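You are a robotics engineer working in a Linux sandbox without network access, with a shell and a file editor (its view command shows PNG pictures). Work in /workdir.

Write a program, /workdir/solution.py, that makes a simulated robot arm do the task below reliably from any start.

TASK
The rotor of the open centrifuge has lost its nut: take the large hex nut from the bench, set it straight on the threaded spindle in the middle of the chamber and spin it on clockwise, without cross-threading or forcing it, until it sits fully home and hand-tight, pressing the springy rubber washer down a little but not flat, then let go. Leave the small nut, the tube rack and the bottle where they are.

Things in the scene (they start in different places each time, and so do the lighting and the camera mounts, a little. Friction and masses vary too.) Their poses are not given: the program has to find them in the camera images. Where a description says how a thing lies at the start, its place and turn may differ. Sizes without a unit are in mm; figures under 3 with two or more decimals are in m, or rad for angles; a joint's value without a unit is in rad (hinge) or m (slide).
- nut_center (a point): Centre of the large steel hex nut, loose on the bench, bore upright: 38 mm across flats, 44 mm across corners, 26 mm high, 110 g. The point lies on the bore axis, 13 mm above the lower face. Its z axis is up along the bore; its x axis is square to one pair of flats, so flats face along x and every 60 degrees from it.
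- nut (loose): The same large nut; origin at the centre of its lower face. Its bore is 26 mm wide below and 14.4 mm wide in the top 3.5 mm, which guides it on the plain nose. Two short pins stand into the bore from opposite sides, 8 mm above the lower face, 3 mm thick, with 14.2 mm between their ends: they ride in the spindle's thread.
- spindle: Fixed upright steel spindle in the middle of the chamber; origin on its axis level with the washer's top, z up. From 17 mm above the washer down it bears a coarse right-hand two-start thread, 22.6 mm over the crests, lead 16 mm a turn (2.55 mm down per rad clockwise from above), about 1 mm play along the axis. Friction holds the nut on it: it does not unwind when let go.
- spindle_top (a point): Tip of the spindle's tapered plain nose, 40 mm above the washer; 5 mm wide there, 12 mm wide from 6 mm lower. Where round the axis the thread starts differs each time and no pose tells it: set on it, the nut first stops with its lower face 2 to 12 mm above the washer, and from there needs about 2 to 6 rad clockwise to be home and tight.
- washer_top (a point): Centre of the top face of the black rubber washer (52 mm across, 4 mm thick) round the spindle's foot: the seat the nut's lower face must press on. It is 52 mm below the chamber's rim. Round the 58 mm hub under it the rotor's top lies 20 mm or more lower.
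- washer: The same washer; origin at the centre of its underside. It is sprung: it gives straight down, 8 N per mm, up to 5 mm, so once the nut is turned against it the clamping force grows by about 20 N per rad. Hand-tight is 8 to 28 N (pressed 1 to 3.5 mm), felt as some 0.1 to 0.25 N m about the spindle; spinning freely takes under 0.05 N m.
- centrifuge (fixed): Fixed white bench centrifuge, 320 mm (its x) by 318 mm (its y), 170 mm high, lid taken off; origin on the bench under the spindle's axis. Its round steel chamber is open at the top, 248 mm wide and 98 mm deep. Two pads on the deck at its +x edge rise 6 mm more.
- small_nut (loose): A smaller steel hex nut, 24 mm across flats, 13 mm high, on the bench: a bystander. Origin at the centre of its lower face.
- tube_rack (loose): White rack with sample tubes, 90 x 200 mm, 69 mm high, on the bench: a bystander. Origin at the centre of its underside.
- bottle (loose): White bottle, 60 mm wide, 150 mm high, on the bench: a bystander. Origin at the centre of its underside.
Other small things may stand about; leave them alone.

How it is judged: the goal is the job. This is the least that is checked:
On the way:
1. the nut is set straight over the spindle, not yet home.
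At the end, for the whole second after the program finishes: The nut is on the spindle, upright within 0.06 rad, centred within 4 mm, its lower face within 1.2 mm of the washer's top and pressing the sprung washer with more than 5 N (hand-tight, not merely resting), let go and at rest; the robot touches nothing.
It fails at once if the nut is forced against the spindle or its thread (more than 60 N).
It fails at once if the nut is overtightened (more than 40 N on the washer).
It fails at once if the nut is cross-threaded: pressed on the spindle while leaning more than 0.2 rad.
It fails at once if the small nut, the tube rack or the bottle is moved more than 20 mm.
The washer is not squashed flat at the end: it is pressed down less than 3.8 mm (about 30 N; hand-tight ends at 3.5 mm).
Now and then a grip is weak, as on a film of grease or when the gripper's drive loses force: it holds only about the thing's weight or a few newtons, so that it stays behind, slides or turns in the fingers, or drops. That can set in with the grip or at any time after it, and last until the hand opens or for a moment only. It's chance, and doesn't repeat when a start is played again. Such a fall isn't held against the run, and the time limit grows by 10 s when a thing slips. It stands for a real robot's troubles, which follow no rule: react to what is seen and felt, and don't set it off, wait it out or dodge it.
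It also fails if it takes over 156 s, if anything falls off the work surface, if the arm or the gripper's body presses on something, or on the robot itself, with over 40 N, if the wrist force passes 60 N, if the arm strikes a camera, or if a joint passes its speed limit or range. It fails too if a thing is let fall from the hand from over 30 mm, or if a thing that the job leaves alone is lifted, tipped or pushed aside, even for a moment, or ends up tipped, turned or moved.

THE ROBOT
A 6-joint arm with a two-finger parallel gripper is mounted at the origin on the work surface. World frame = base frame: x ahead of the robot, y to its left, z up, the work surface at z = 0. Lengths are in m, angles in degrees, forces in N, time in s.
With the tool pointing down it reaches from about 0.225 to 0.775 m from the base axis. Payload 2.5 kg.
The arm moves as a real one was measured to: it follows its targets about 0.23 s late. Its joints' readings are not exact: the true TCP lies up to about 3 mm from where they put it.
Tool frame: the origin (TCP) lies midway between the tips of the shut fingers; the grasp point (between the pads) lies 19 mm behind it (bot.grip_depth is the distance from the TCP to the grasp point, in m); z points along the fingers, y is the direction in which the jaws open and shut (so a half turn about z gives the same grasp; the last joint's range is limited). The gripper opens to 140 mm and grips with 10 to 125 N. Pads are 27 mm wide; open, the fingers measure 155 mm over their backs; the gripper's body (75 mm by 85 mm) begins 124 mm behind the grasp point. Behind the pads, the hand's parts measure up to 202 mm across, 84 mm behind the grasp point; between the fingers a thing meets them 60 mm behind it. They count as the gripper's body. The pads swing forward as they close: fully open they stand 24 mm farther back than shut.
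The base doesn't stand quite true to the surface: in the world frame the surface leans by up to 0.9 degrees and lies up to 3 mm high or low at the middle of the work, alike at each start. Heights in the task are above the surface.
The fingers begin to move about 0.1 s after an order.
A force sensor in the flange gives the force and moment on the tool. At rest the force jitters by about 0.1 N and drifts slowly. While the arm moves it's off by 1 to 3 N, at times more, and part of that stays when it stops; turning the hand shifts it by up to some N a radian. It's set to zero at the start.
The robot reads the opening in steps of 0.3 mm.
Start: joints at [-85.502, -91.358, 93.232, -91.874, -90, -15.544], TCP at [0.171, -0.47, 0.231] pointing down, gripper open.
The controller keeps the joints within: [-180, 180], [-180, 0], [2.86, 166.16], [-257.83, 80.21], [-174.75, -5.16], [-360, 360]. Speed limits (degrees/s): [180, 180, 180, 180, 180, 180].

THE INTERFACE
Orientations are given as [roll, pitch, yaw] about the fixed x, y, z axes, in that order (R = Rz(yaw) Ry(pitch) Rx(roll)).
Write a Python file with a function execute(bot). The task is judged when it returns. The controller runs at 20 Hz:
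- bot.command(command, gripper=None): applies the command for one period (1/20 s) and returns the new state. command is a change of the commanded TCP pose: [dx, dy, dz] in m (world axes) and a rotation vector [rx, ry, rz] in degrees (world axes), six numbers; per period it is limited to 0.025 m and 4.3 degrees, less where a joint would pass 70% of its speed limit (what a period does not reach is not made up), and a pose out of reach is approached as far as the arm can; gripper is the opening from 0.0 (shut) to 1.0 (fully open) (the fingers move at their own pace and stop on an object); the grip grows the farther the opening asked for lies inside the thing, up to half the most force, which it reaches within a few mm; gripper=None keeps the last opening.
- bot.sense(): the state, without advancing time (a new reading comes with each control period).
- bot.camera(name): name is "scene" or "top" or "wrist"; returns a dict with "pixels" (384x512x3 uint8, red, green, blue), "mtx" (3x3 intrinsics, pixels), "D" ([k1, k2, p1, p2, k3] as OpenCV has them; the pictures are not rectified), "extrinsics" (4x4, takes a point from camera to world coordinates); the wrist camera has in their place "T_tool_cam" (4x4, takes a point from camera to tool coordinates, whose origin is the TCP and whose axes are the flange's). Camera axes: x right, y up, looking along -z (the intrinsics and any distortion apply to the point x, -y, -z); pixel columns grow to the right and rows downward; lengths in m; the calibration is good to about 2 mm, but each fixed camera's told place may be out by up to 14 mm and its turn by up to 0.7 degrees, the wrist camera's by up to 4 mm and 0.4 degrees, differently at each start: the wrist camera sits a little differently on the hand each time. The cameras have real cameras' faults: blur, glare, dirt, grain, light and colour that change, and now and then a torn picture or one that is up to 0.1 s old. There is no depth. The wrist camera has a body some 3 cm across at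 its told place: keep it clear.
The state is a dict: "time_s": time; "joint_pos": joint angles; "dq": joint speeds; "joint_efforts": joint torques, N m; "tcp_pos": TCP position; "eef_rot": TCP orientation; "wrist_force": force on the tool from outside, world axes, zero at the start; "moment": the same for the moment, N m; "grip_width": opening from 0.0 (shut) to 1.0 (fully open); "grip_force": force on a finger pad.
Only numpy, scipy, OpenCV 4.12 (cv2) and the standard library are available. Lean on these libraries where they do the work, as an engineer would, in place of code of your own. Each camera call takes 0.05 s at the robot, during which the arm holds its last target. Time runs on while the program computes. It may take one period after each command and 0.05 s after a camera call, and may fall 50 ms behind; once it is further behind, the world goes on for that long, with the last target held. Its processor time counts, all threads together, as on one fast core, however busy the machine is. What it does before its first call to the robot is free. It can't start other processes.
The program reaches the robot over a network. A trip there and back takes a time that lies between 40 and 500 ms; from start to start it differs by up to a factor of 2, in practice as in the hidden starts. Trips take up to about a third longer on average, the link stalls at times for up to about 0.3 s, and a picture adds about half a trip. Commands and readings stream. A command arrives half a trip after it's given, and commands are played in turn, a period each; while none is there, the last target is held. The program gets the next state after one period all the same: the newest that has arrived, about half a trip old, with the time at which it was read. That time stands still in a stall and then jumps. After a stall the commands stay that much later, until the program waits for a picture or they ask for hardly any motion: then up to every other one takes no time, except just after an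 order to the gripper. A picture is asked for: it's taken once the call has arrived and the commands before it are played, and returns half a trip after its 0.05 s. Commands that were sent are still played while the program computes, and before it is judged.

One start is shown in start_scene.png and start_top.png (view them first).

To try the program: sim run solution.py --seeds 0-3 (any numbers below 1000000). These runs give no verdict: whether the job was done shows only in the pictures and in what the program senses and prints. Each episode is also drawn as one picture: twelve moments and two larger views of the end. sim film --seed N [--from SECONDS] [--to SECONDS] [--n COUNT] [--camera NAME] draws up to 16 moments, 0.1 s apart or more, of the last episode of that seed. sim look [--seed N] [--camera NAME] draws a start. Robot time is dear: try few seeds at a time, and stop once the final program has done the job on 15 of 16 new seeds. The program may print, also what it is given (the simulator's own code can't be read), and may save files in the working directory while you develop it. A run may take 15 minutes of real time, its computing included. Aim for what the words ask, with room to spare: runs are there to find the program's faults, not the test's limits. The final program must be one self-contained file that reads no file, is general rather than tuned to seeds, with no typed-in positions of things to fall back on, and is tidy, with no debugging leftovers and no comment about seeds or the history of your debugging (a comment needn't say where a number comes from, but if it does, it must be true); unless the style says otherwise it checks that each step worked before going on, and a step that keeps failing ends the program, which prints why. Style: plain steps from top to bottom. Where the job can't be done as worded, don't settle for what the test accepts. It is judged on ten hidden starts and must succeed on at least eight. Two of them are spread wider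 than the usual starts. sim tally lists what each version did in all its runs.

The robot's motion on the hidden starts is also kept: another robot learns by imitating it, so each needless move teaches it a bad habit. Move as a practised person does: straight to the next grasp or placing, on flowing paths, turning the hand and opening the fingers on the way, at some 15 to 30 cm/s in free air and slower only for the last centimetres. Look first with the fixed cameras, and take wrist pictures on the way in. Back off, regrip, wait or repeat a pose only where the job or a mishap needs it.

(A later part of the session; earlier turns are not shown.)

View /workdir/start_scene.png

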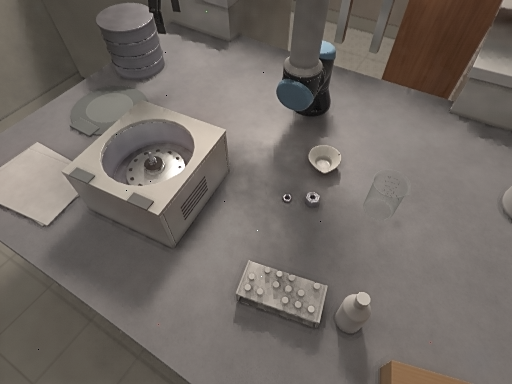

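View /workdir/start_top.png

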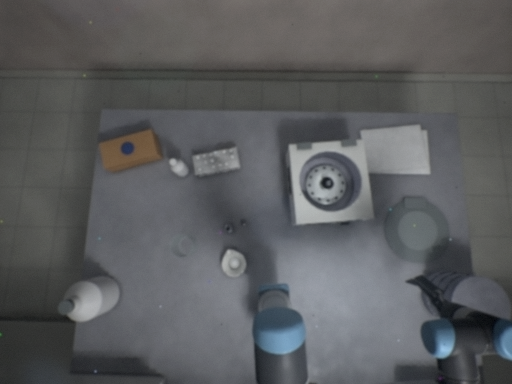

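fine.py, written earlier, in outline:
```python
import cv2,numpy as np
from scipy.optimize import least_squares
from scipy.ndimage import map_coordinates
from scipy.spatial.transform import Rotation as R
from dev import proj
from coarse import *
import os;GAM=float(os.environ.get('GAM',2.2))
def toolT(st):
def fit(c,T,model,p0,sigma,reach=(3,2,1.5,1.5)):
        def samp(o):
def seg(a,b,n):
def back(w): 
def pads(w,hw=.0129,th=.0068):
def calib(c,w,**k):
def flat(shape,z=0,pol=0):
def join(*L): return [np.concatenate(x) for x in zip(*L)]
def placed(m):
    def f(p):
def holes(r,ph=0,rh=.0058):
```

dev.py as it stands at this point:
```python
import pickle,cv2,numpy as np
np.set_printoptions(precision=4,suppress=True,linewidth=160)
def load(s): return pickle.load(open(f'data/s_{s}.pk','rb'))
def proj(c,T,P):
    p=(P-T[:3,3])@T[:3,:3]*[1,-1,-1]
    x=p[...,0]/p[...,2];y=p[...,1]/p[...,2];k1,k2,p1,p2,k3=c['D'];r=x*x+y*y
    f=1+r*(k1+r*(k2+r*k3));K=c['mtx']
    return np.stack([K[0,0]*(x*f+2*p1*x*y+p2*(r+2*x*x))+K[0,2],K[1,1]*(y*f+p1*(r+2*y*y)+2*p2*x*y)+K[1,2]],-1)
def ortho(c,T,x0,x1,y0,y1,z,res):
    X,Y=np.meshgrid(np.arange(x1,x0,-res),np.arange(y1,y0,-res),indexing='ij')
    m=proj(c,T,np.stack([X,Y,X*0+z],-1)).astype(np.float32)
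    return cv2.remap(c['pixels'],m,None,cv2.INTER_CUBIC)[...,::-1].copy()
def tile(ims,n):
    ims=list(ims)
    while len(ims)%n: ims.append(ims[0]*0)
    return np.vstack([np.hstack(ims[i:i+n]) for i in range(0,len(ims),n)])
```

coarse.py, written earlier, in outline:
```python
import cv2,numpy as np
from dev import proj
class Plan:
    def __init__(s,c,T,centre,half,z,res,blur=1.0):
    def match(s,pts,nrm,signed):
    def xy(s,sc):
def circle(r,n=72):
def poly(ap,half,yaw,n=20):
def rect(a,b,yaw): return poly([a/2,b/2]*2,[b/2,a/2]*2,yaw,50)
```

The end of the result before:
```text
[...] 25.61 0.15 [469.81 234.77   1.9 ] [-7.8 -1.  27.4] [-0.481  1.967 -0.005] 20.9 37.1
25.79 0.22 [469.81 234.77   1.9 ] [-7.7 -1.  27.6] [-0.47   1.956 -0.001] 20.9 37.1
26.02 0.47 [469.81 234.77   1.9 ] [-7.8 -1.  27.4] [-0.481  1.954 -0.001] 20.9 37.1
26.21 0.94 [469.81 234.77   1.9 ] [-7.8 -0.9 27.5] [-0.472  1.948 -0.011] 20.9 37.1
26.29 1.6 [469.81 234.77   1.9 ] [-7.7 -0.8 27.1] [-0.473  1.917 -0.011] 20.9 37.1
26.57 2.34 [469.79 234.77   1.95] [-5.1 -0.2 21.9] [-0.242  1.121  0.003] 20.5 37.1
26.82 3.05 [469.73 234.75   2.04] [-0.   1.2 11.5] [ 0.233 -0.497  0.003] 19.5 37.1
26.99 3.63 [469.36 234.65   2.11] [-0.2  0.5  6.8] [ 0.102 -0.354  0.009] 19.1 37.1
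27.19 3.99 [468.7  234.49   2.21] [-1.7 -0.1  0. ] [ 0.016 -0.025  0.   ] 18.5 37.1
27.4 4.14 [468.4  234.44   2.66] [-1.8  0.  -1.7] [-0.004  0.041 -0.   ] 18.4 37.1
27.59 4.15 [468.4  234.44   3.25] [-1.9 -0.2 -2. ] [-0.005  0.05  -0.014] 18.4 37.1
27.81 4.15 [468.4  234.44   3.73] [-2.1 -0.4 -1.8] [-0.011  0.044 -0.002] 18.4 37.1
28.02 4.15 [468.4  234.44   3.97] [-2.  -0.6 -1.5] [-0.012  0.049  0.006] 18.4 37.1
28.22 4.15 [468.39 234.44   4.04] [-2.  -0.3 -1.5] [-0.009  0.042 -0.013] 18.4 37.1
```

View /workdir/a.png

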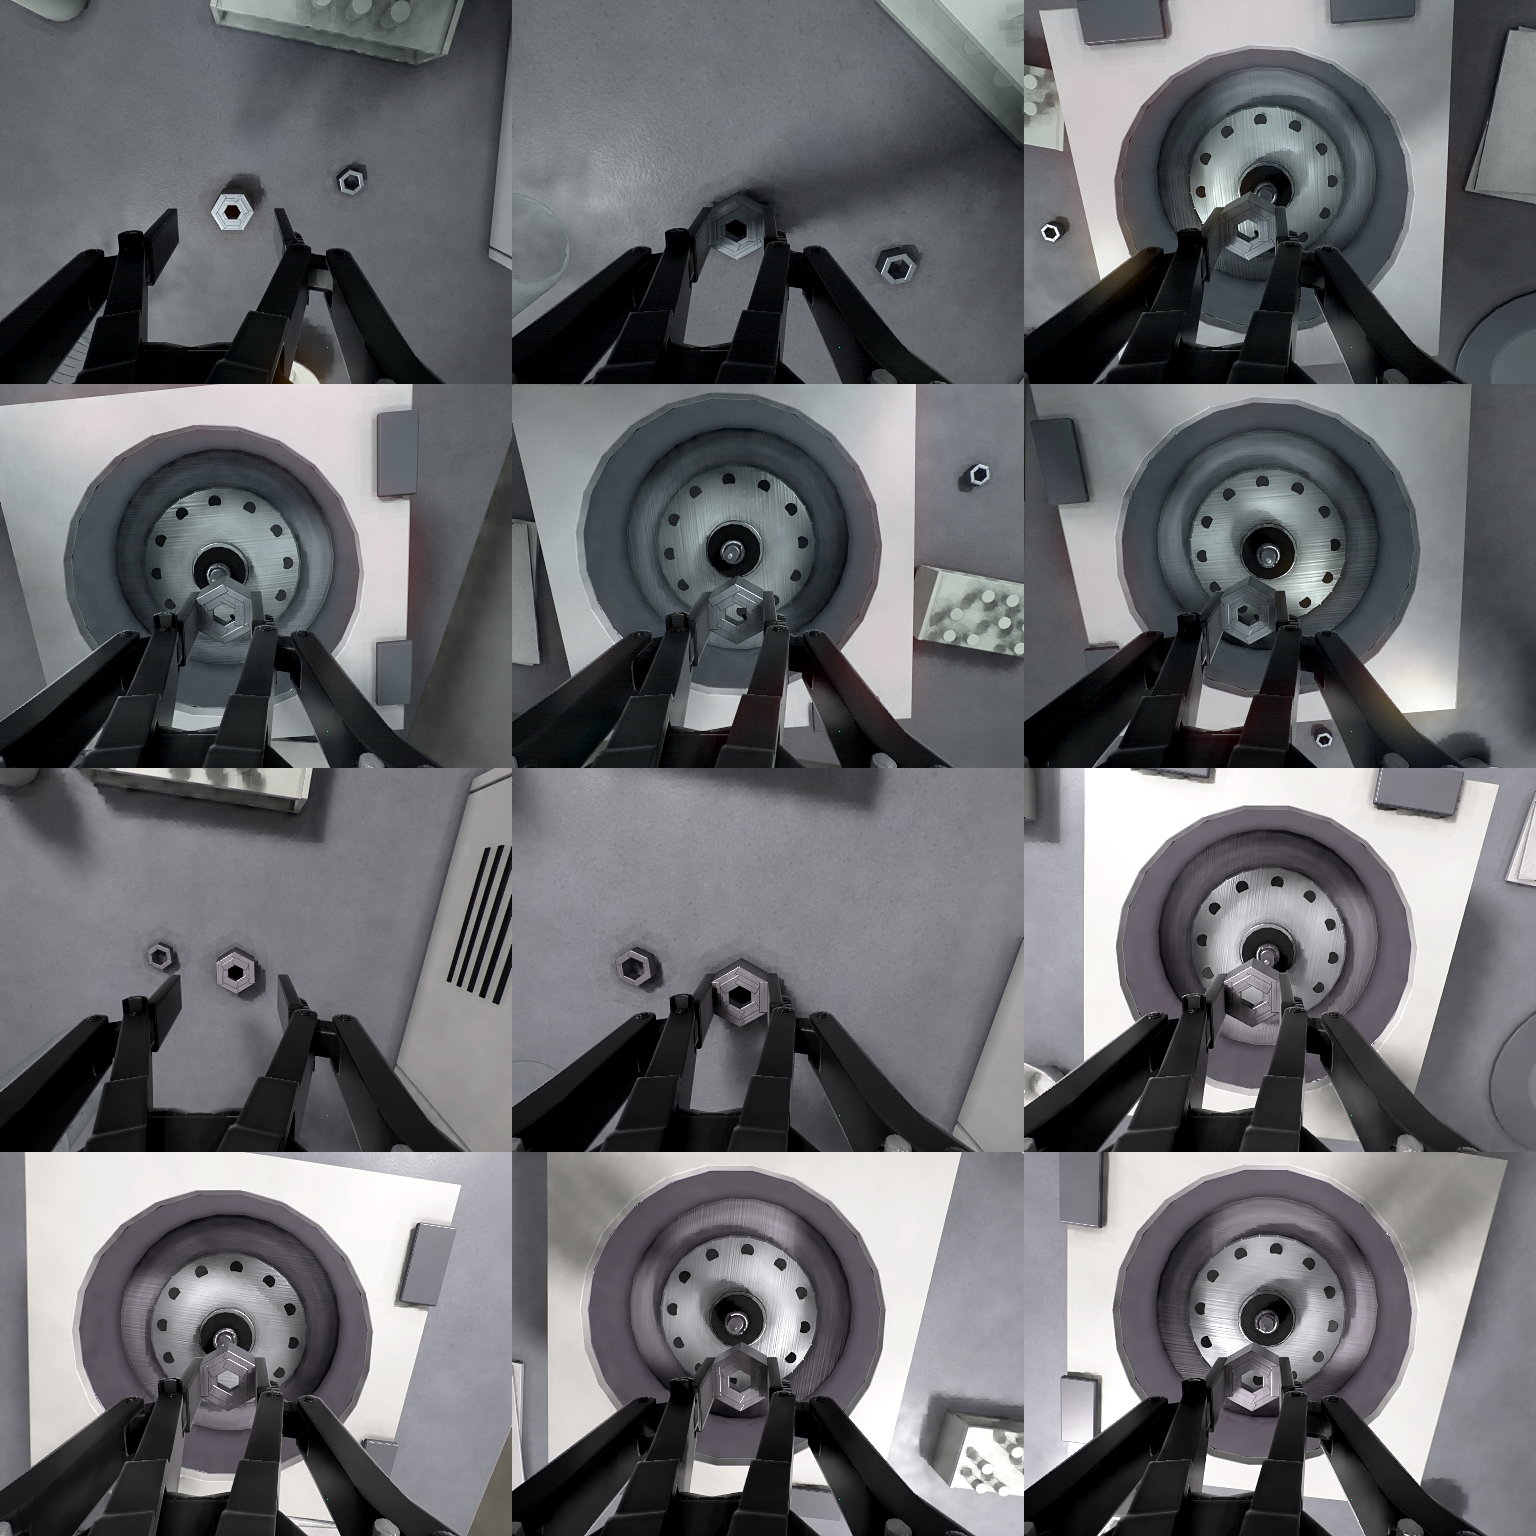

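```bash
cd /workdir; cat > t4.py <<'E'
from fine import *; from dev import *
WASH=flat(circle(.026,48),0,1)
o=[]
for s in (1,3):
    log,pics,m=pickle.load(open(f'd2/q_{s}.pk','rb'))
    p,q,_=calib(pics[0][0],.07); Tc=pics[0][0]['T_tool_cam'].copy();Tc[:3,3]-=p
    obs=[]
    for k,(c,st,_) in enumerate(pics[1:]):
        n,q,d0=fit(c,Tc,placed(join(flat(hexa(.038,0)),flat(hexa(.0144,0)))),[0,0,-.015,np.pi/2],np.array([.003,.003,.003,.05]))
        print('inhand',n*1000,q)
        if k==0: continue
        T=toolT(st)@Tc
        pl=Plan(c,T,st['tcp_pos'],np.array([.15,.15]),.09,.001)
        best=max([(pl.xy(np.array([pl.match(*holes(r,ph),True) for ph in np.radians(np.arange(0,30,3))])),r) for r in np.arange(.06,.076,.002)],key=lambda x:x[0][2])
        (xy,i,v),r=best
        def mh(p): return placed(flat(holes(p[4],0,p[5]),0,1))(p)
        h,q,d1=fit(c,T,mh,[*xy,.09,np.radians(3*i),r,.0058],np.array([.01,.01,1e-5,.1,.01,.002]))
        w,q2,d2=fit(c,T,placed(WASH),[*h[:2],.115,0],np.array([.01,.01,.01,1e-3]))
        print(st['eef_rot'][2].round(),v,h*1000,q,'|',w*1000,q2)
        obs.append((c,st,d1,d2,h)); o.append(draw(c,[d0,d1,d2],(90,280,130,340),3))
    def res(x):
        out=[]
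        D=np.eye(4);D[:3,:3]=R.from_rotvec(x[11:14]).as_matrix();D[:3,3]=x[8:11];L=R.from_rotvec([x[6],x[7],0]).as_matrix()
        for c,st,d1,d2,h in obs:
            T=toolT(st)@D@Tc
            for d,M,ph in ((d1,flat(holes(x[4],0,h[5]),-x[5]),x[3]),(d2,WASH,0)):
                P,Tn,_=placed(M)([0,0,0,ph]);P=P@L.T+x[:3];uv=proj(c,T,P);t=proj(c,T,P+1e-4*Tn)-uv;t/=np.linalg.norm(t,axis=1)[:,None]
                e=(uv-d[1]);out.append((e[:,1]*t[:,0]-e[:,0]*t[:,1])[d[2]]/.25)
        return np.r_[np.concatenate(out),x[8:11]/[.0005,.0005,.0015],x[11:]/.003,x[6:8]/.01]
    r=least_squares(res,[*w[:3],h[3],h[4],.025,0,0,0,0,0,0,0,0],x_scale='jac')
    print('B',r.x*1000,'\n ',np.sqrt(np.diag(np.linalg.inv(r.jac.T@r.jac)))*1000,r.fun.std())
cv2.imwrite('a.png',tile(o,3))
E
python3 t4.py
```

View /workdir/a.png

```text
inhand [   0.5115   -0.3673  -17.8712 1572.282 ] 0.7986111111111112
inhand [   0.3831   -0.4177  -17.8103 1574.2518] 0.7916666666666666
10.0 0.6534716 [ 644.1758 -131.6323   90.      258.7381   69.5031    6.5629] 0.6041666666666666 | [ 644.1723 -131.7047  112.7981    0.    ] 0.6458333333333334
inhand [  -0.2547   -0.8432  -16.2298 1562.4118] 0.6180555555555556
100.0 0.70869696 [ 645.642  -133.1264   90.      259.9297   69.5965    6.5485] 0.5972222222222222 | [ 645.3318 -133.5015  109.0744    0.    ] 0.625
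inhand [   0.457    -0.1366  -18.0928 1562.538 ] 0.75
-170.0 0.79252386 [ 647.2627 -131.6093   90.      260.8915   69.8143    6.4402] 0.6458333333333334 | [ 646.4227 -131.9722  119.3875   -0.    ] 0.6041666666666666
inhand [  -0.2413   -0.3705  -16.568  1561.1598] 0.8125
-80.0 0.81543696 [ 645.7709 -129.9193   90.      260.5286   70.4794    5.8826] 0.625 | [ 645.3541 -130.1258  111.7148    0.    ] 0.9166666666666666
B [ 645.5482 -131.7853  112.9302  259.7971   69.5827   21.4584    7.9121   -8.1221    1.5991    0.6037    0.0007    3.5546   -2.8796    0.4861] 
  [0.0443 0.0412 1.523  2.9929 0.0766 0.2788 1.0516 1.0628 0.1226 0.114  1.5    1.0055 1.3589 2.98  ] 1.45339358136905
inhand [   0.4508   -0.5178  -18.0946 1560.5529] 0.7847222222222222
inhand [   0.2338   -0.2861  -18.3126 1572.3783] 0.7152777777777778
10.0 0.7269901 [ 540.5958 -110.2595   90.       37.9104   69.3673    6.4964] 0.5833333333333334 | [ 540.0227 -110.5533  109.4304    0.    ] 0.6458333333333334
inhand [   0.0633    0.0004  -17.2994 1566.1343] 0.6944444444444444
100.0 0.67799175 [ 541.6281 -111.106    90.       37.0862   69.4425    6.523 ] 0.6319444444444444 | [ 541.2878 -111.5587  110.4014    0.    ] 0.7083333333333334
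inhand [   1.2544   -0.1274  -20.505  1573.9605] 0.8333333333333334
-170.0 0.7723007 [ 542.6235 -110.0249   90.       37.8507   69.3812    6.4981] 0.625 | [ 542.177  -109.9015  117.3535    0.    ] 0.6666666666666666
inhand [   1.3732    0.1816  -21.0773 1574.2016] 0.7291666666666666
-80.0 0.7971824 [ 541.5801 -109.036    90.       38.6447   69.384     6.4927] 0.6597222222222222 | [ 541.4032 -108.9644  109.6229   -0.    ] 0.9375
B [ 541.4238 -110.2636  111.4356   37.9409   69.6227   22.4533    4.106    -6.8834    1.038    -0.054     0.0011   -1.8601    1.363    -0.0011] 
  [0.0406 0.0332 1.5216 2.9916 0.082  0.3091 1.057  1.0792 0.1326 0.1156 1.5    0.9958 1.4839 2.9805] 0.970087437853511
```

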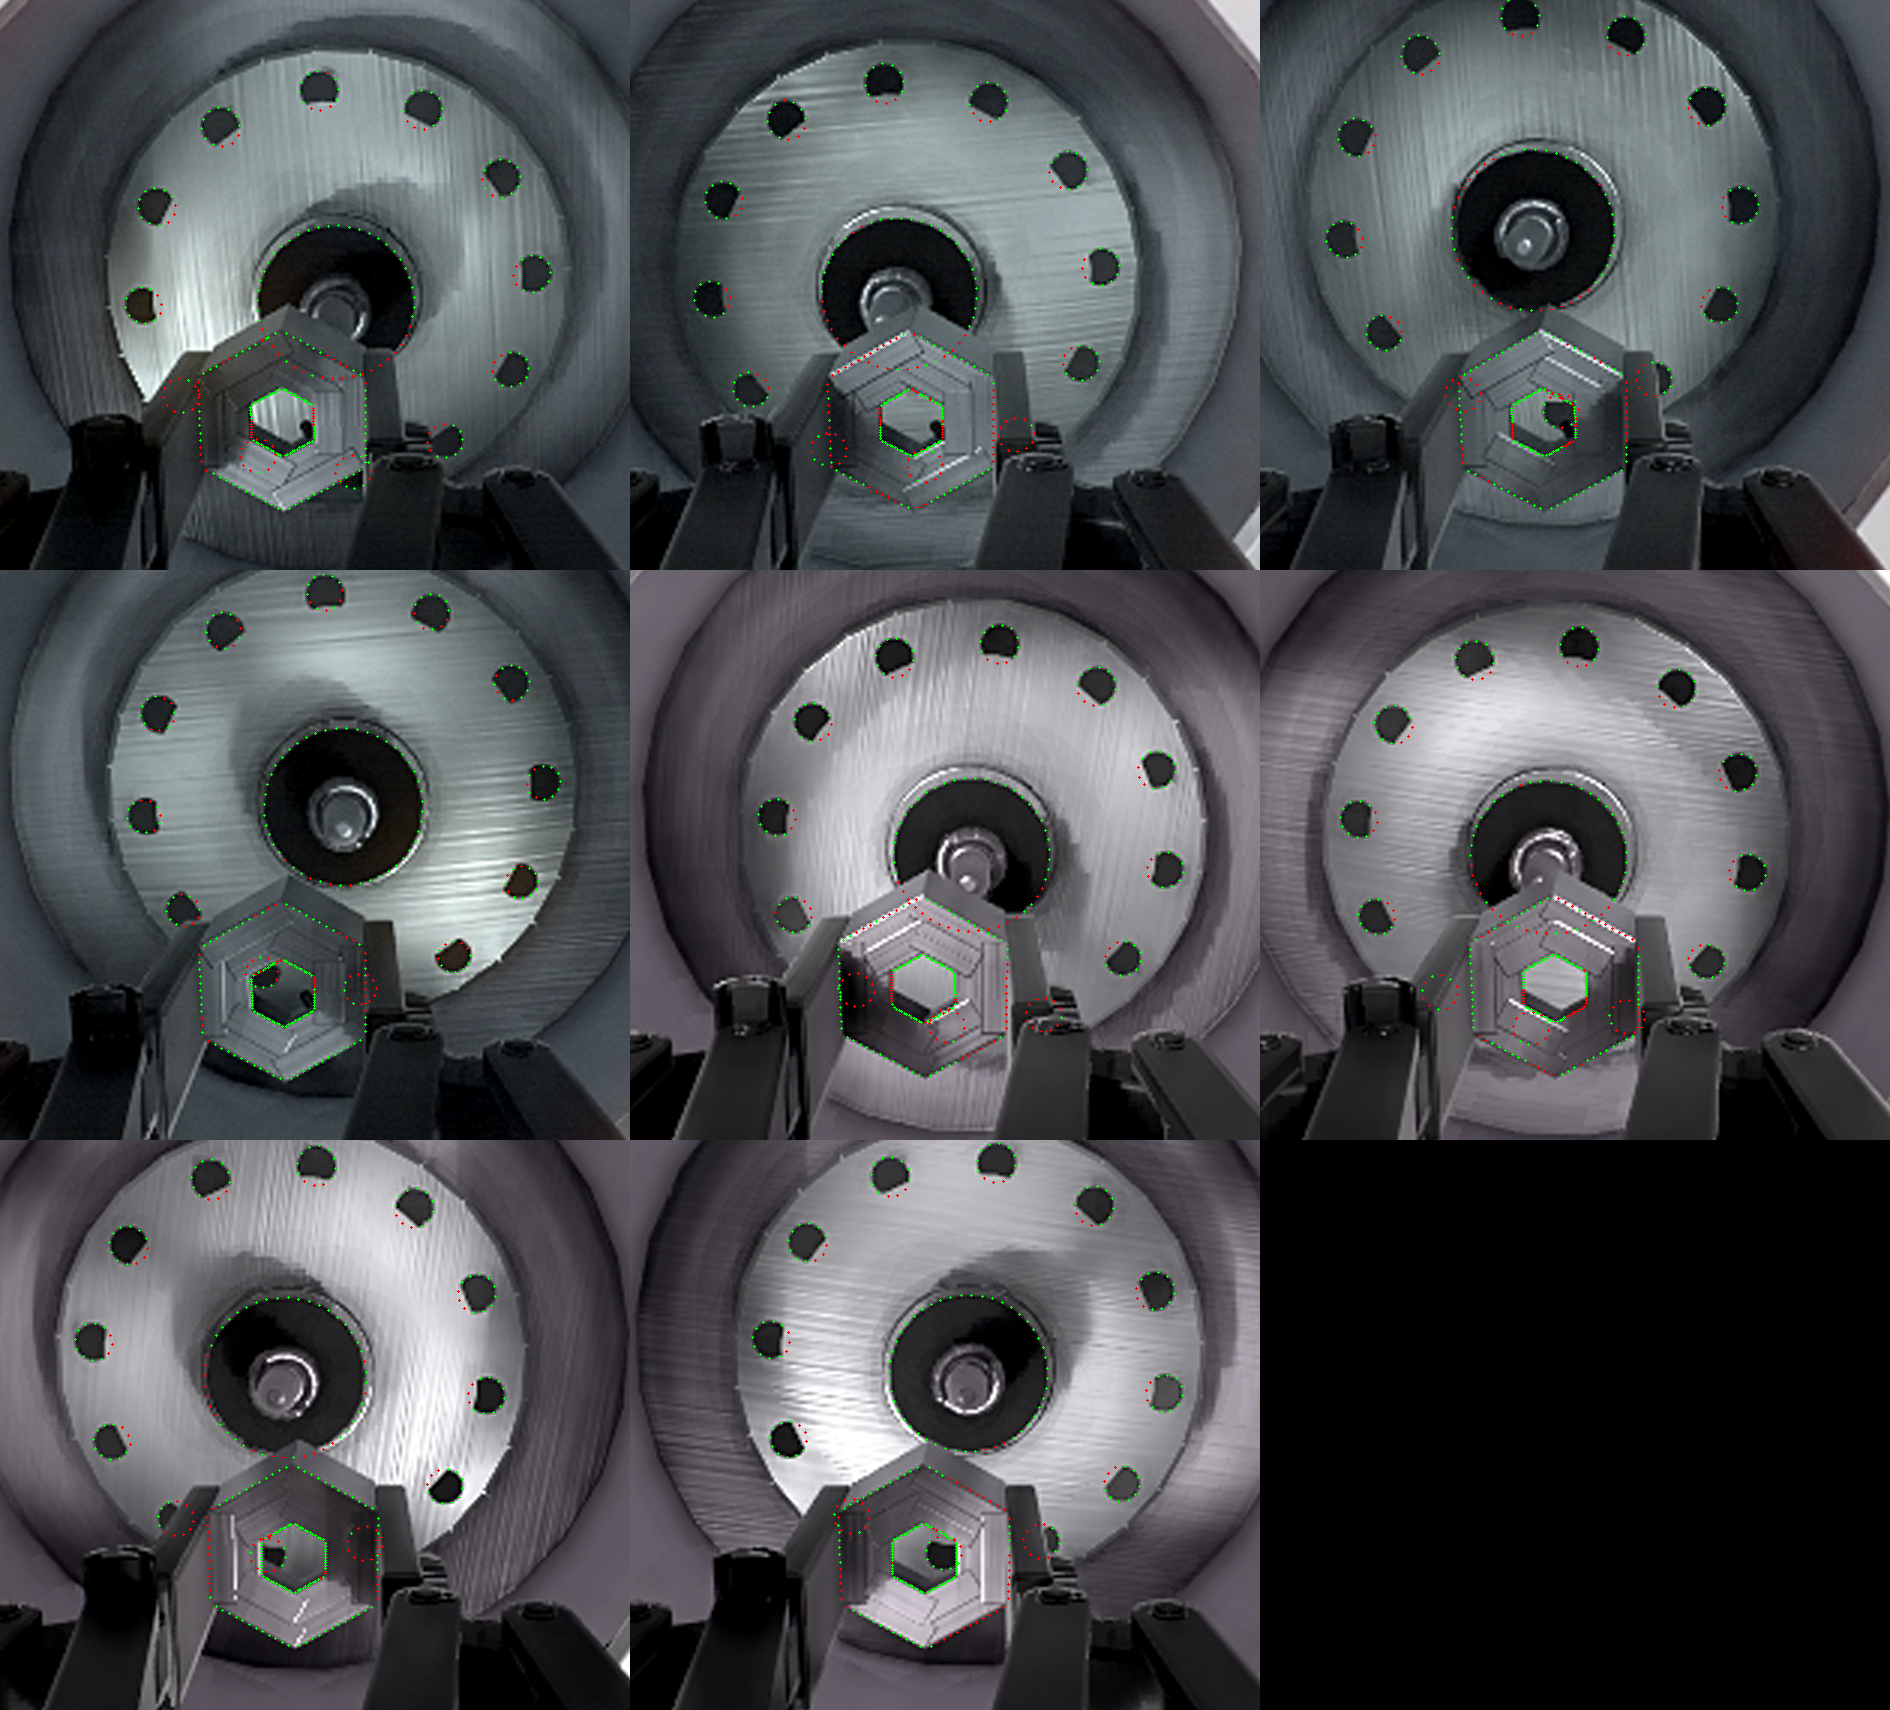

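```bash
cd /workdir; cat > t5.py <<'E'
from dev import *
for f in ['p_0','p_1','q_1','q_3','p_2','p_3','p_4','p_5']:
    log=pickle.load(open(f'd2/{f}.pk','rb'))[0]
    S=[l[1] for l in log]; y=np.unwrap(np.radians([s['eef_rot'][2] for s in S])); W=np.array([np.r_[s['wrist_force'],s['moment']] for s in S])
    ok=np.abs(W[:,2])<2.5
    if f[0]=='q': ok&=np.array([s['tcp_pos'][2]>.02 for s in S])
    A=np.c_[np.ones(len(y)),np.cos(y),np.sin(y)]
    c=np.linalg.lstsq(A[ok],W[ok],rcond=None)[0]; print(f,np.ptp(y).round(1));print(c); print('res',(W-A@c)[ok].std(0))
    e=slice(0,70); B=(A-A[0])[:,1:]; c2=np.linalg.lstsq(B[e],W[e,5],rcond=None)[0]; print('early',c2,'Fx',np.linalg.lstsq(B[e],W[e,0],rcond=None)[0])
E
python3 t5.py
```

```text
p_0 6.1
[[-1.5443 -7.2867  0.1563 -0.2498  0.0621  0.0694]
 [-6.5371  3.9036 -0.0641  0.1313  0.2222 -0.0047]
 [-3.837  -6.5288  0.1002 -0.2184  0.1304  0.0689]]
res [0.3794 0.3698 0.3871 0.0216 0.0147 0.0071]
early [0.0076 0.0658] Fx [-8.4121 -2.5055]
p_1 6.1
[[-2.9355  4.1854  0.2642  0.0191  0.0272  0.0452]
 [ 4.8684  1.4923 -0.0615  0.0062 -0.0286  0.0547]
 [-1.4471  4.8324 -0.0108  0.0289  0.0054  0.0661]]
res [0.4351 0.3778 0.4293 0.0209 0.0183 0.0075]
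early [0.0425 0.0794] Fx [ 4.9997 -1.2238]
q_1 6.0
[[-2.9543  4.1517 -0.5723  0.0193  0.0232  0.0467]
 [ 4.7815  1.5882  0.41    0.0073 -0.0256  0.0536]
 [-1.5147  4.9815 -0.3441  0.0328  0.0078  0.0666]]
res [0.4452 0.4057 0.6662 0.0297 0.0147 0.0075]
early [0.0434 0.0819] Fx [ 6.1756 -2.2866]
q_3 6.1
[[-1.0856 -1.2598 -0.9899 -0.0183  0.0211  0.0112]
 [-0.606   1.3765  0.3282  0.0206  0.0145 -0.0118]
 [-1.3054 -0.4247 -0.3167  0.0003  0.0169  0.007 ]]
res [0.3952 0.4405 0.5689 0.026  0.0108 0.0071]
early [-0.0144  0.0061] Fx [-2.046 -0.249]
p_2 1.4
[[-0.7881 -0.2758  1.839  -0.0692  0.0376  0.0203]
 [ 0.3931  2.0575 -1.825   0.0561 -0.0364 -0.0274]
 [-0.5823  0.8377  1.321  -0.0397  0.01    0.0085]]
res [0.4233 0.5059 0.4464 0.0405 0.0141 0.007 ]
early [-0.0173  0.0047] Fx [ 0.0566 -0.4697]
p_3 1.4
[[-0.9173  0.1594 -0.2952 -0.0823  0.0614  0.0132]
 [-0.9244 -0.35   -0.0337  0.0874 -0.029  -0.0162]
 [-1.0619  0.3188 -0.032  -0.0271  0.0291  0.0077]]
res [0.468  0.4258 0.4585 0.0283 0.0194 0.0071]
early [-0.0212  0.0135] Fx [-2.3372 -0.1679]
p_4 1.4
[[ 2.886   2.5353  0.148  -0.002  -0.0279  0.0475]
 [ 1.3809 -3.9024  0.0094 -0.0344 -0.0956 -0.0062]
 [ 3.4924  1.2258  0.232   0.0028 -0.0839  0.0475]]
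res [0.4199 0.4863 0.4449 0.036  0.0155 0.0068]
early [-0.0004  0.0433] Fx [1.7754 3.2639]
p_5 1.4
[[-0.1125 -2.2302 -1.5038 -0.2519 -0.025   0.1154]
 [-1.5273 -0.8986  1.7105  0.0635  0.1431  0.0168]
 [-0.5033 -2.5425 -0.8896 -0.2099  0.0132  0.1345]]
res [0.4387 0.4645 0.4119 0.0342 0.0186 0.0103]
early [-0.0157  0.1561] Fx [-2.3696 -0.0058]
```

```bash
cd /workdir; cat > t6.py <<'E'
from dev import *; from coarse import *; import time,sys
C=(0.5,0.0);H=np.array([0.42,0.68])
R=pickle.load(open('coarse.pk','rb'))
def second(p,sc,xy,r):
    X,Y=np.meshgrid(*[p.origin[k]+p.res*np.arange(sc.shape[1-k]) for k in (0,1)])
    return sc[np.hypot(X-xy[0],Y-xy[1])>r].max()
for s in range(24):
    d=load(s);c=d['scene'][0];T=c['extrinsics']
    yaws=np.radians(np.arange(0,180,5))
    o=[]
    for z in (.045,.055,.065):
        p=Plan(c,T,C,H,z,.004); sc=np.array([-p.match(*rect(.09,.2,y),True) for y in yaws]); xy,i,v=p.xy(sc); o.append((round(float(v),2),round(float(second(p,sc.max(0),xy,.12)),2)))
    sc=0;pp=[]
    for z,r in ((.15,.015),(.10,.03),(.05,.03),(0,.03)):
        p=Plan(c,T,C,H,z,.003); pp.append(-p.match(*circle(r),True)); sc=sc+pp[-1]
    b,_,v=p.xy(sc); i=np.unravel_index(sc.argmax(),sc.shape)
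    t=d['top'][0]; pt=Plan(t,t['extrinsics'],C,H,.02,.003,.8); st=pt.match(*circle(.008),True)+pt.match(*circle(.021),False)
    n=R[s][1][0][:2]; X,Y=np.meshgrid(*[pt.origin[k]+pt.res*np.arange(st.shape[1-k]) for k in (0,1)])
    st[np.hypot(X-R[s][0][1][0][0],Y-R[s][0][1][0][1])<.18]=0
    tx,_,tv=pt.xy(st)
    print(s,xy,np.degrees(yaws[sc.argmax()%1]),o,'| bottle',b,round(v,2),round(second(p,sc,b,.06),2),np.array([q[i] for q in pp]).round(2),'d',np.linalg.norm(b-n).round(3),'| top',((tx-n)*1000).round(),round(tv,2),round(second(pt,st,tx,.03),2))
E
python3 t6.py
```

```text
0 [0.732 0.22 ] 0.0 [(0.91, 0.64), (0.91, 0.63), (0.92, 0.63)] | bottle [0.719 0.289] 1.58 1.48 [0.42 0.58 0.32 0.27] d 0.09 | top [-135.   45.] 1.23 1.09
1 [0.692 0.216] 0.0 [(0.95, 0.62), (0.95, 0.63), (0.95, 0.64)] | bottle [0.701 0.16 ] 1.66 1.56 [0.74 0.37 0.08 0.47] d 0.252 | top [-24.  16.] 1.55 1.22
2 [0.688 0.272] 0.0 [(0.95, 0.73), (0.94, 0.73), (0.92, 0.69)] | bottle [0.644 0.457] 2.2 1.7 [ 0.89  0.66 -0.02  0.66] d 0.18 | top [15. -6.] 1.75 1.16
3 [0.684 0.308] 0.0 [(0.92, 0.73), (0.91, 0.73), (0.9, 0.72)] | bottle [0.635 0.481] 2.67 1.48 [0.92 0.71 0.39 0.64] d 0.291 | top [ -2. -10.] 1.35 1.31
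4 [0.748 0.252] 0.0 [(0.94, 0.74), (0.94, 0.74), (0.95, 0.74)] | bottle [0.746 0.301] 1.47 1.45 [0.59 0.21 0.33 0.35] d 0.285 | top [3. 4.] 1.36 1.29
5 [0.72  0.264] 0.0 [(0.93, 0.7), (0.93, 0.69), (0.94, 0.7)] | bottle [0.722 0.202] 1.36 1.28 [0.45 0.32 0.27 0.33] d 0.316 | top [93. 77.] 1.32 1.28
6 [0.752 0.26 ] 0.0 [(0.94, 0.73), (0.94, 0.72), (0.95, 0.7)] | bottle [0.758 0.331] 1.58 1.37 [0.52 0.49 0.32 0.25] d 0.309 | top [-11.  -3.] 1.18 1.18
7 [0.72  0.232] 0.0 [(0.96, 0.73), (0.97, 0.73), (0.96, 0.73)] | bottle [0.587 0.484] 3.12 1.59 [0.93 0.72 0.72 0.76] d 0.145 | top [  21. -270.] 1.43 1.32
8 [0.7   0.228] 0.0 [(0.93, 0.72), (0.93, 0.72), (0.93, 0.68)] | bottle [0.635 0.469] 2.18 1.83 [0.85 0.68 0.16 0.49] d 0.372 | top [-14.  -4.] 1.72 0.95
9 [0.688 0.256] 0.0 [(0.96, 0.73), (0.96, 0.73), (0.95, 0.71)] | bottle [0.698 0.196] 1.68 1.54 [0.73 0.43 0.31 0.21] d 0.217 | top [21.  0.] 1.57 1.17
10 [0.688 0.26 ] 0.0 [(0.95, 0.7), (0.94, 0.71), (0.95, 0.71)] | bottle [0.743 0.502] 1.82 1.58 [0.38 0.42 0.49 0.53] d 0.443 | top [103. 113.] 1.39 1.22
11 [0.708 0.24 ] 0.0 [(0.9, 0.69), (0.91, 0.69), (0.92, 0.67)] | bottle [0.413 0.067] 1.8 1.61 [0.51 0.4  0.66 0.24] d 0.151 | top [-8.  7.] 1.5 1.3
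12 [0.708 0.244] 0.0 [(0.94, 0.72), (0.94, 0.71), (0.94, 0.69)] | bottle [0.593 0.421] 2.24 1.63 [0.89 0.5  0.22 0.63] d 0.163 | top [-4.  6.] 1.77 1.23
13 [0.716 0.252] 0.0 [(0.94, 0.73), (0.94, 0.73), (0.93, 0.72)] | bottle [0.734 0.319] 1.78 1.63 [0.49 0.55 0.26 0.49] d 0.19 | top [16. 10.] 1.69 1.1
14 [0.732 0.284] 0.0 [(0.88, 0.67), (0.87, 0.66), (0.87, 0.63)] | bottle [0.677 0.487] 2.76 1.49 [0.82 0.75 0.49 0.7 ] d 0.281 | top [-2.  5.] 1.41 1.1
15 [0.656 0.252] 0.0 [(0.95, 0.75), (0.95, 0.74), (0.94, 0.73)] | bottle [0.617 0.493] 3.17 1.57 [0.94 0.78 0.73 0.72] d 0.394 | top [0. 2.] 1.83 1.12
16 [0.768 0.32 ] 0.0 [(0.93, 0.62), (0.94, 0.62), (0.92, 0.6)] | bottle [0.665 0.475] 2.23 1.6 [0.88 0.53 0.25 0.58] d 0.21 | top [-184.  -89.] 1.34 1.24
17 [0.728 0.2  ] 0.0 [(0.94, 0.62), (0.95, 0.64), (0.95, 0.64)] | bottle [0.752 0.142] 1.63 1.39 [0.78 0.38 0.19 0.27] d 0.327 | top [-22.  12.] 1.26 1.2
18 [0.74  0.256] 0.0 [(0.93, 0.73), (0.93, 0.71), (0.91, 0.69)] | bottle [0.863 0.271] 1.42 1.41 [0.4  0.34 0.37 0.31] d 0.425 | top [-9.  0.] 1.33 1.25
19 [0.728 0.26 ] 0.0 [(0.96, 0.7), (0.96, 0.7), (0.96, 0.69)] | bottle [0.638 0.496] 2.62 1.63 [0.88 0.64 0.47 0.62] d 0.155 | top [21.  9.] 1.36 1.1
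20 [0.7   0.236] 0.0 [(0.94, 0.73), (0.94, 0.72), (0.94, 0.7)] | bottle [0.626 0.454] 2.55 1.45 [0.89 0.81 0.23 0.62] d 0.195 | top [-9. -5.] 1.57 1.12
21 [0.748 0.276] 0.0 [(0.95, 0.71), (0.95, 0.71), (0.95, 0.69)] | bottle [0.626 0.436] 2.93 1.7 [0.89 0.77 0.51 0.76] d 0.301 | top [19. 18.] 1.73 1.42
22 [0.696 0.316] 0.0 [(0.95, 0.74), (0.95, 0.72), (0.95, 0.71)] | bottle [0.626 0.496] 3.05 1.7 [0.94 0.85 0.52 0.73] d 0.184 | top [11. -8.] 1.8 1.24
23 [0.704 0.244] 0.0 [(0.93, 0.72), (0.93, 0.71), (0.92, 0.7)] | bottle [0.608 0.46 ] 3.14 1.58 [0.91 0.83 0.67 0.73] d 0.221 | top [ 10. -13.] 1.5 1.22
```

```bash
cd /workdir; cat > t6.py <<'E'
from dev import *; from coarse import *; import time,sys
C=(0.5,0.0);H=np.array([0.42,0.68])
R=pickle.load(open('coarse.pk','rb'))
def grid(p,sc): return np.meshgrid(*[p.origin[k]+p.res*np.arange(sc.shape[1-k]) for k in (0,1)])
def second(p,sc,xy,r):
    X,Y=grid(p,sc)
    return sc[np.hypot(X-xy[0],Y-xy[1])>r].max()
def boxd(X,Y,c,y,a,b):
    u=(X-c[0])*np.cos(y)+(Y-c[1])*np.sin(y);v=-(X-c[0])*np.sin(y)+(Y-c[1])*np.cos(y); return np.maximum(abs(u)-a/2,abs(v)-b/2)
for s in range(24):
    d=load(s);c=d['scene'][0];T=c['extrinsics']
    yaws=np.radians(np.arange(0,180,5))
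    p=Plan(c,T,C,H,.06,.004); sc=np.array([-p.match(*rect(.09,.2,y),True) for y in yaws]); rk,i,v=p.xy(sc); ry=yaws[i]
    p=Plan(c,T,C,H,.15,.002); cap=[-p.match(*circle(r),True) for r in (.012,.014,.016,.018)]
    pp=[]
    for z in (0,.05,.1):
        p=Plan(c,T,C,H,z,.002); pp.append(p.match(*circle(.03),False))
    sc=cap[2]+sum(pp)
    X,Y=grid(p,sc); sc[(boxd(X,Y,rk,ry,.09,.2)<.025)|(boxd(X,Y,*R[s][0][0][:2],.32,.32)<.025)]=0
    b,_,v=p.xy(sc); i=np.unravel_index(sc.argmax(),sc.shape)
    n=R[s][1][0][:2]
    # nuts
    p=Plan(c,T,C,H,0.026,0.0015,1.0);bore=p.match(*circle(0.0072,36),True); yaws=np.radians(np.arange(0,60,10))
    hx=np.array([p.match(*hexa(.038,y),False) for y in yaws]).max(0); sm=np.array([p.match(*hexa(.024,y),False) for y in yaws]).max(0)
    X,Y=grid(p,bore); m=(boxd(X,Y,rk,ry,.09,.2)<.015)|(boxd(X,Y,*R[s][0][0][:2],.32,.32)<.015)
    L=bore+hx-.5*np.maximum(sm,0); L[m]=0; a,_,va=p.xy(L); S=bore+sm; S[m|(np.hypot(X-a[0],Y-a[1])<.03)]=0; a2,_,vs=p.xy(S)
    print(s,'bottle',b,round(v,2),round(second(p2:=Plan(c,T,C,H,z,.002),sc,b,.06),2),np.array([q[i] for q in cap+pp]).round(2),'| nut',np.linalg.norm(a-n).round(3),round(va,2),round(second(p,L,a,.03),2),'small',round(vs,2),round(second(p,S,a2,.03),2),'dist rack/cent/small',boxd(*n,rk,ry,.09,.2).round(3),boxd(*n,*R[s][0][0][:2],.32,.32).round(3),np.linalg.norm(a2-n).round(3))
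E
python3 t6.py
```

```text
0 bottle [0.588 0.464] 1.28 0.96 [0.94 0.93 0.64 0.23 0.27 0.08 0.28] | nut 0.002 1.62 1.05 small 1.53 0.96 dist rack/cent/small 0.058 0.293 0.157
1 bottle [0.644 0.462] 1.55 1.16 [0.99 0.97 0.63 0.08 0.39 0.15 0.39] | nut 0.002 1.77 1.01 small 1.63 1.07 dist rack/cent/small 0.174 0.261 0.123
2 bottle [0.648 0.456] 1.6 1.06 [0.97 0.91 0.71 0.29 0.26 0.13 0.5 ] | nut 0.003 1.52 1.13 small 1.74 1.18 dist rack/cent/small 0.132 0.444 0.172
3 bottle [0.636 0.48 ] 1.65 1.04 [0.98 0.97 0.81 0.21 0.32 0.08 0.44] | nut 0.0 1.45 1.21 small 1.66 1.09 dist rack/cent/small 0.167 0.18 0.081
4 bottle [0.586 0.466] 1.49 1.27 [0.99 0.98 0.75 0.28 0.28 0.08 0.37] | nut 0.0 1.89 0.91 small 1.84 1.09 dist rack/cent/small 0.242 0.302 0.075
5 bottle [0.61  0.456] 1.16 0.8 [0.95 0.94 0.62 0.14 0.24 0.05 0.25] | nut 0.002 1.25 1.04 small 1.17 1.11 dist rack/cent/small 0.259 0.189 0.13
6 bottle [0.654 0.508] 1.5 0.89 [0.97 0.95 0.69 0.25 0.31 0.18 0.32] | nut 0.0 1.82 0.83 small 1.75 1.17 dist rack/cent/small 0.258 0.248 0.18
7 bottle [0.588 0.482] 2.26 1.19 [0.97 0.98 0.9  0.51 0.46 0.43 0.47] | nut 0.002 1.72 1.36 small 1.31 1.0 dist rack/cent/small 0.218 0.357 0.261
8 bottle [0.638 0.47 ] 1.49 1.13 [ 0.97  0.93  0.77  0.42  0.33 -0.    0.39] | nut 0.002 1.85 1.13 small 1.71 1.24 dist rack/cent/small 0.17 0.091 0.135
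9 bottle [0.606 0.514] 1.54 1.1 [0.98 0.96 0.67 0.21 0.36 0.19 0.32] | nut 0.0 1.76 1.21 small 1.5 1.09 dist rack/cent/small 0.115 0.36 0.158
10 bottle [0.63  0.492] 1.54 1.08 [0.99 0.96 0.68 0.16 0.35 0.17 0.34] | nut 0.002 1.61 1.02 small 1.71 1.04 dist rack/cent/small 0.236 0.178 0.171
11 bottle [0.606 0.496] 1.66 1.02 [0.98 0.93 0.73 0.29 0.33 0.16 0.44] | nut 0.0 1.83 1.01 small 1.86 1.27 dist rack/cent/small 0.181 0.251 0.092
12 bottle [0.596 0.422] 1.44 1.18 [0.97 0.96 0.77 0.16 0.28 0.02 0.37] | nut 0.0 1.74 0.98 small 1.48 1.17 dist rack/cent/small 0.055 0.182 0.17
13 bottle [0.66  0.458] 1.67 1.06 [0.98 0.97 0.73 0.18 0.27 0.17 0.5 ] | nut 0.0 1.73 1.15 small 1.65 1.14 dist rack/cent/small 0.121 0.259 0.095
14 bottle [0.678 0.486] 1.86 0.74 [0.87 0.9  0.71 0.23 0.44 0.29 0.42] | nut 0.002 1.37 1.05 small 1.35 0.95 dist rack/cent/small 0.214 0.333 0.213
15 bottle [0.616 0.494] 2.03 0.95 [0.97 0.98 0.89 0.45 0.48 0.26 0.4 ] | nut 0.0 1.78 1.17 small 1.81 1.1 dist rack/cent/small 0.091 0.057 0.188
16 bottle [0.668 0.474] 1.53 1.02 [0.95 0.93 0.7  0.22 0.23 0.09 0.52] | nut 0.0 1.64 1.06 small 1.49 1.02 dist rack/cent/small 0.143 0.222 0.164
17 bottle [0.614 0.452] 1.59 1.06 [0.98 0.96 0.7  0.26 0.34 0.17 0.38] | nut 0.0 1.61 1.22 small 1.56 1.26 dist rack/cent/small 0.227 0.255 0.067
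18 bottle [0.636 0.512] 1.43 0.95 [0.98 0.96 0.66 0.21 0.33 0.03 0.41] | nut 0.0 1.86 1.11 small 1.65 1.25 dist rack/cent/small 0.257 0.291 0.116
19 bottle [0.64  0.498] 1.53 1.12 [0.95 0.96 0.82 0.28 0.35 0.02 0.34] | nut 0.002 1.47 1.07 small 1.71 1.08 dist rack/cent/small 0.227 0.368 0.224
20 bottle [0.628 0.456] 1.86 1.04 [0.98 0.98 0.84 0.37 0.45 0.08 0.49] | nut 0.0 1.92 1.06 small 1.81 1.1 dist rack/cent/small 0.228 0.466 0.257
21 bottle [0.626 0.432] 2.02 1.03 [0.99 0.99 0.92 0.47 0.39 0.16 0.55] | nut 0.0 1.61 1.01 small 1.36 1.0 dist rack/cent/small 0.141 0.138 0.124
22 bottle [0.628 0.494] 2.13 1.07 [0.99 0.98 0.9  0.54 0.37 0.26 0.6 ] | nut 0.0 1.9 1.17 small 1.53 1.01 dist rack/cent/small 0.086 0.338 0.127
23 bottle [0.608 0.462] 2.14 1.0 [0.97 0.97 0.89 0.5  0.46 0.27 0.52] | nut 0.002 1.5 1.3 small 1.58 1.26 dist rack/cent/small 0.097 0.141 0.059
```

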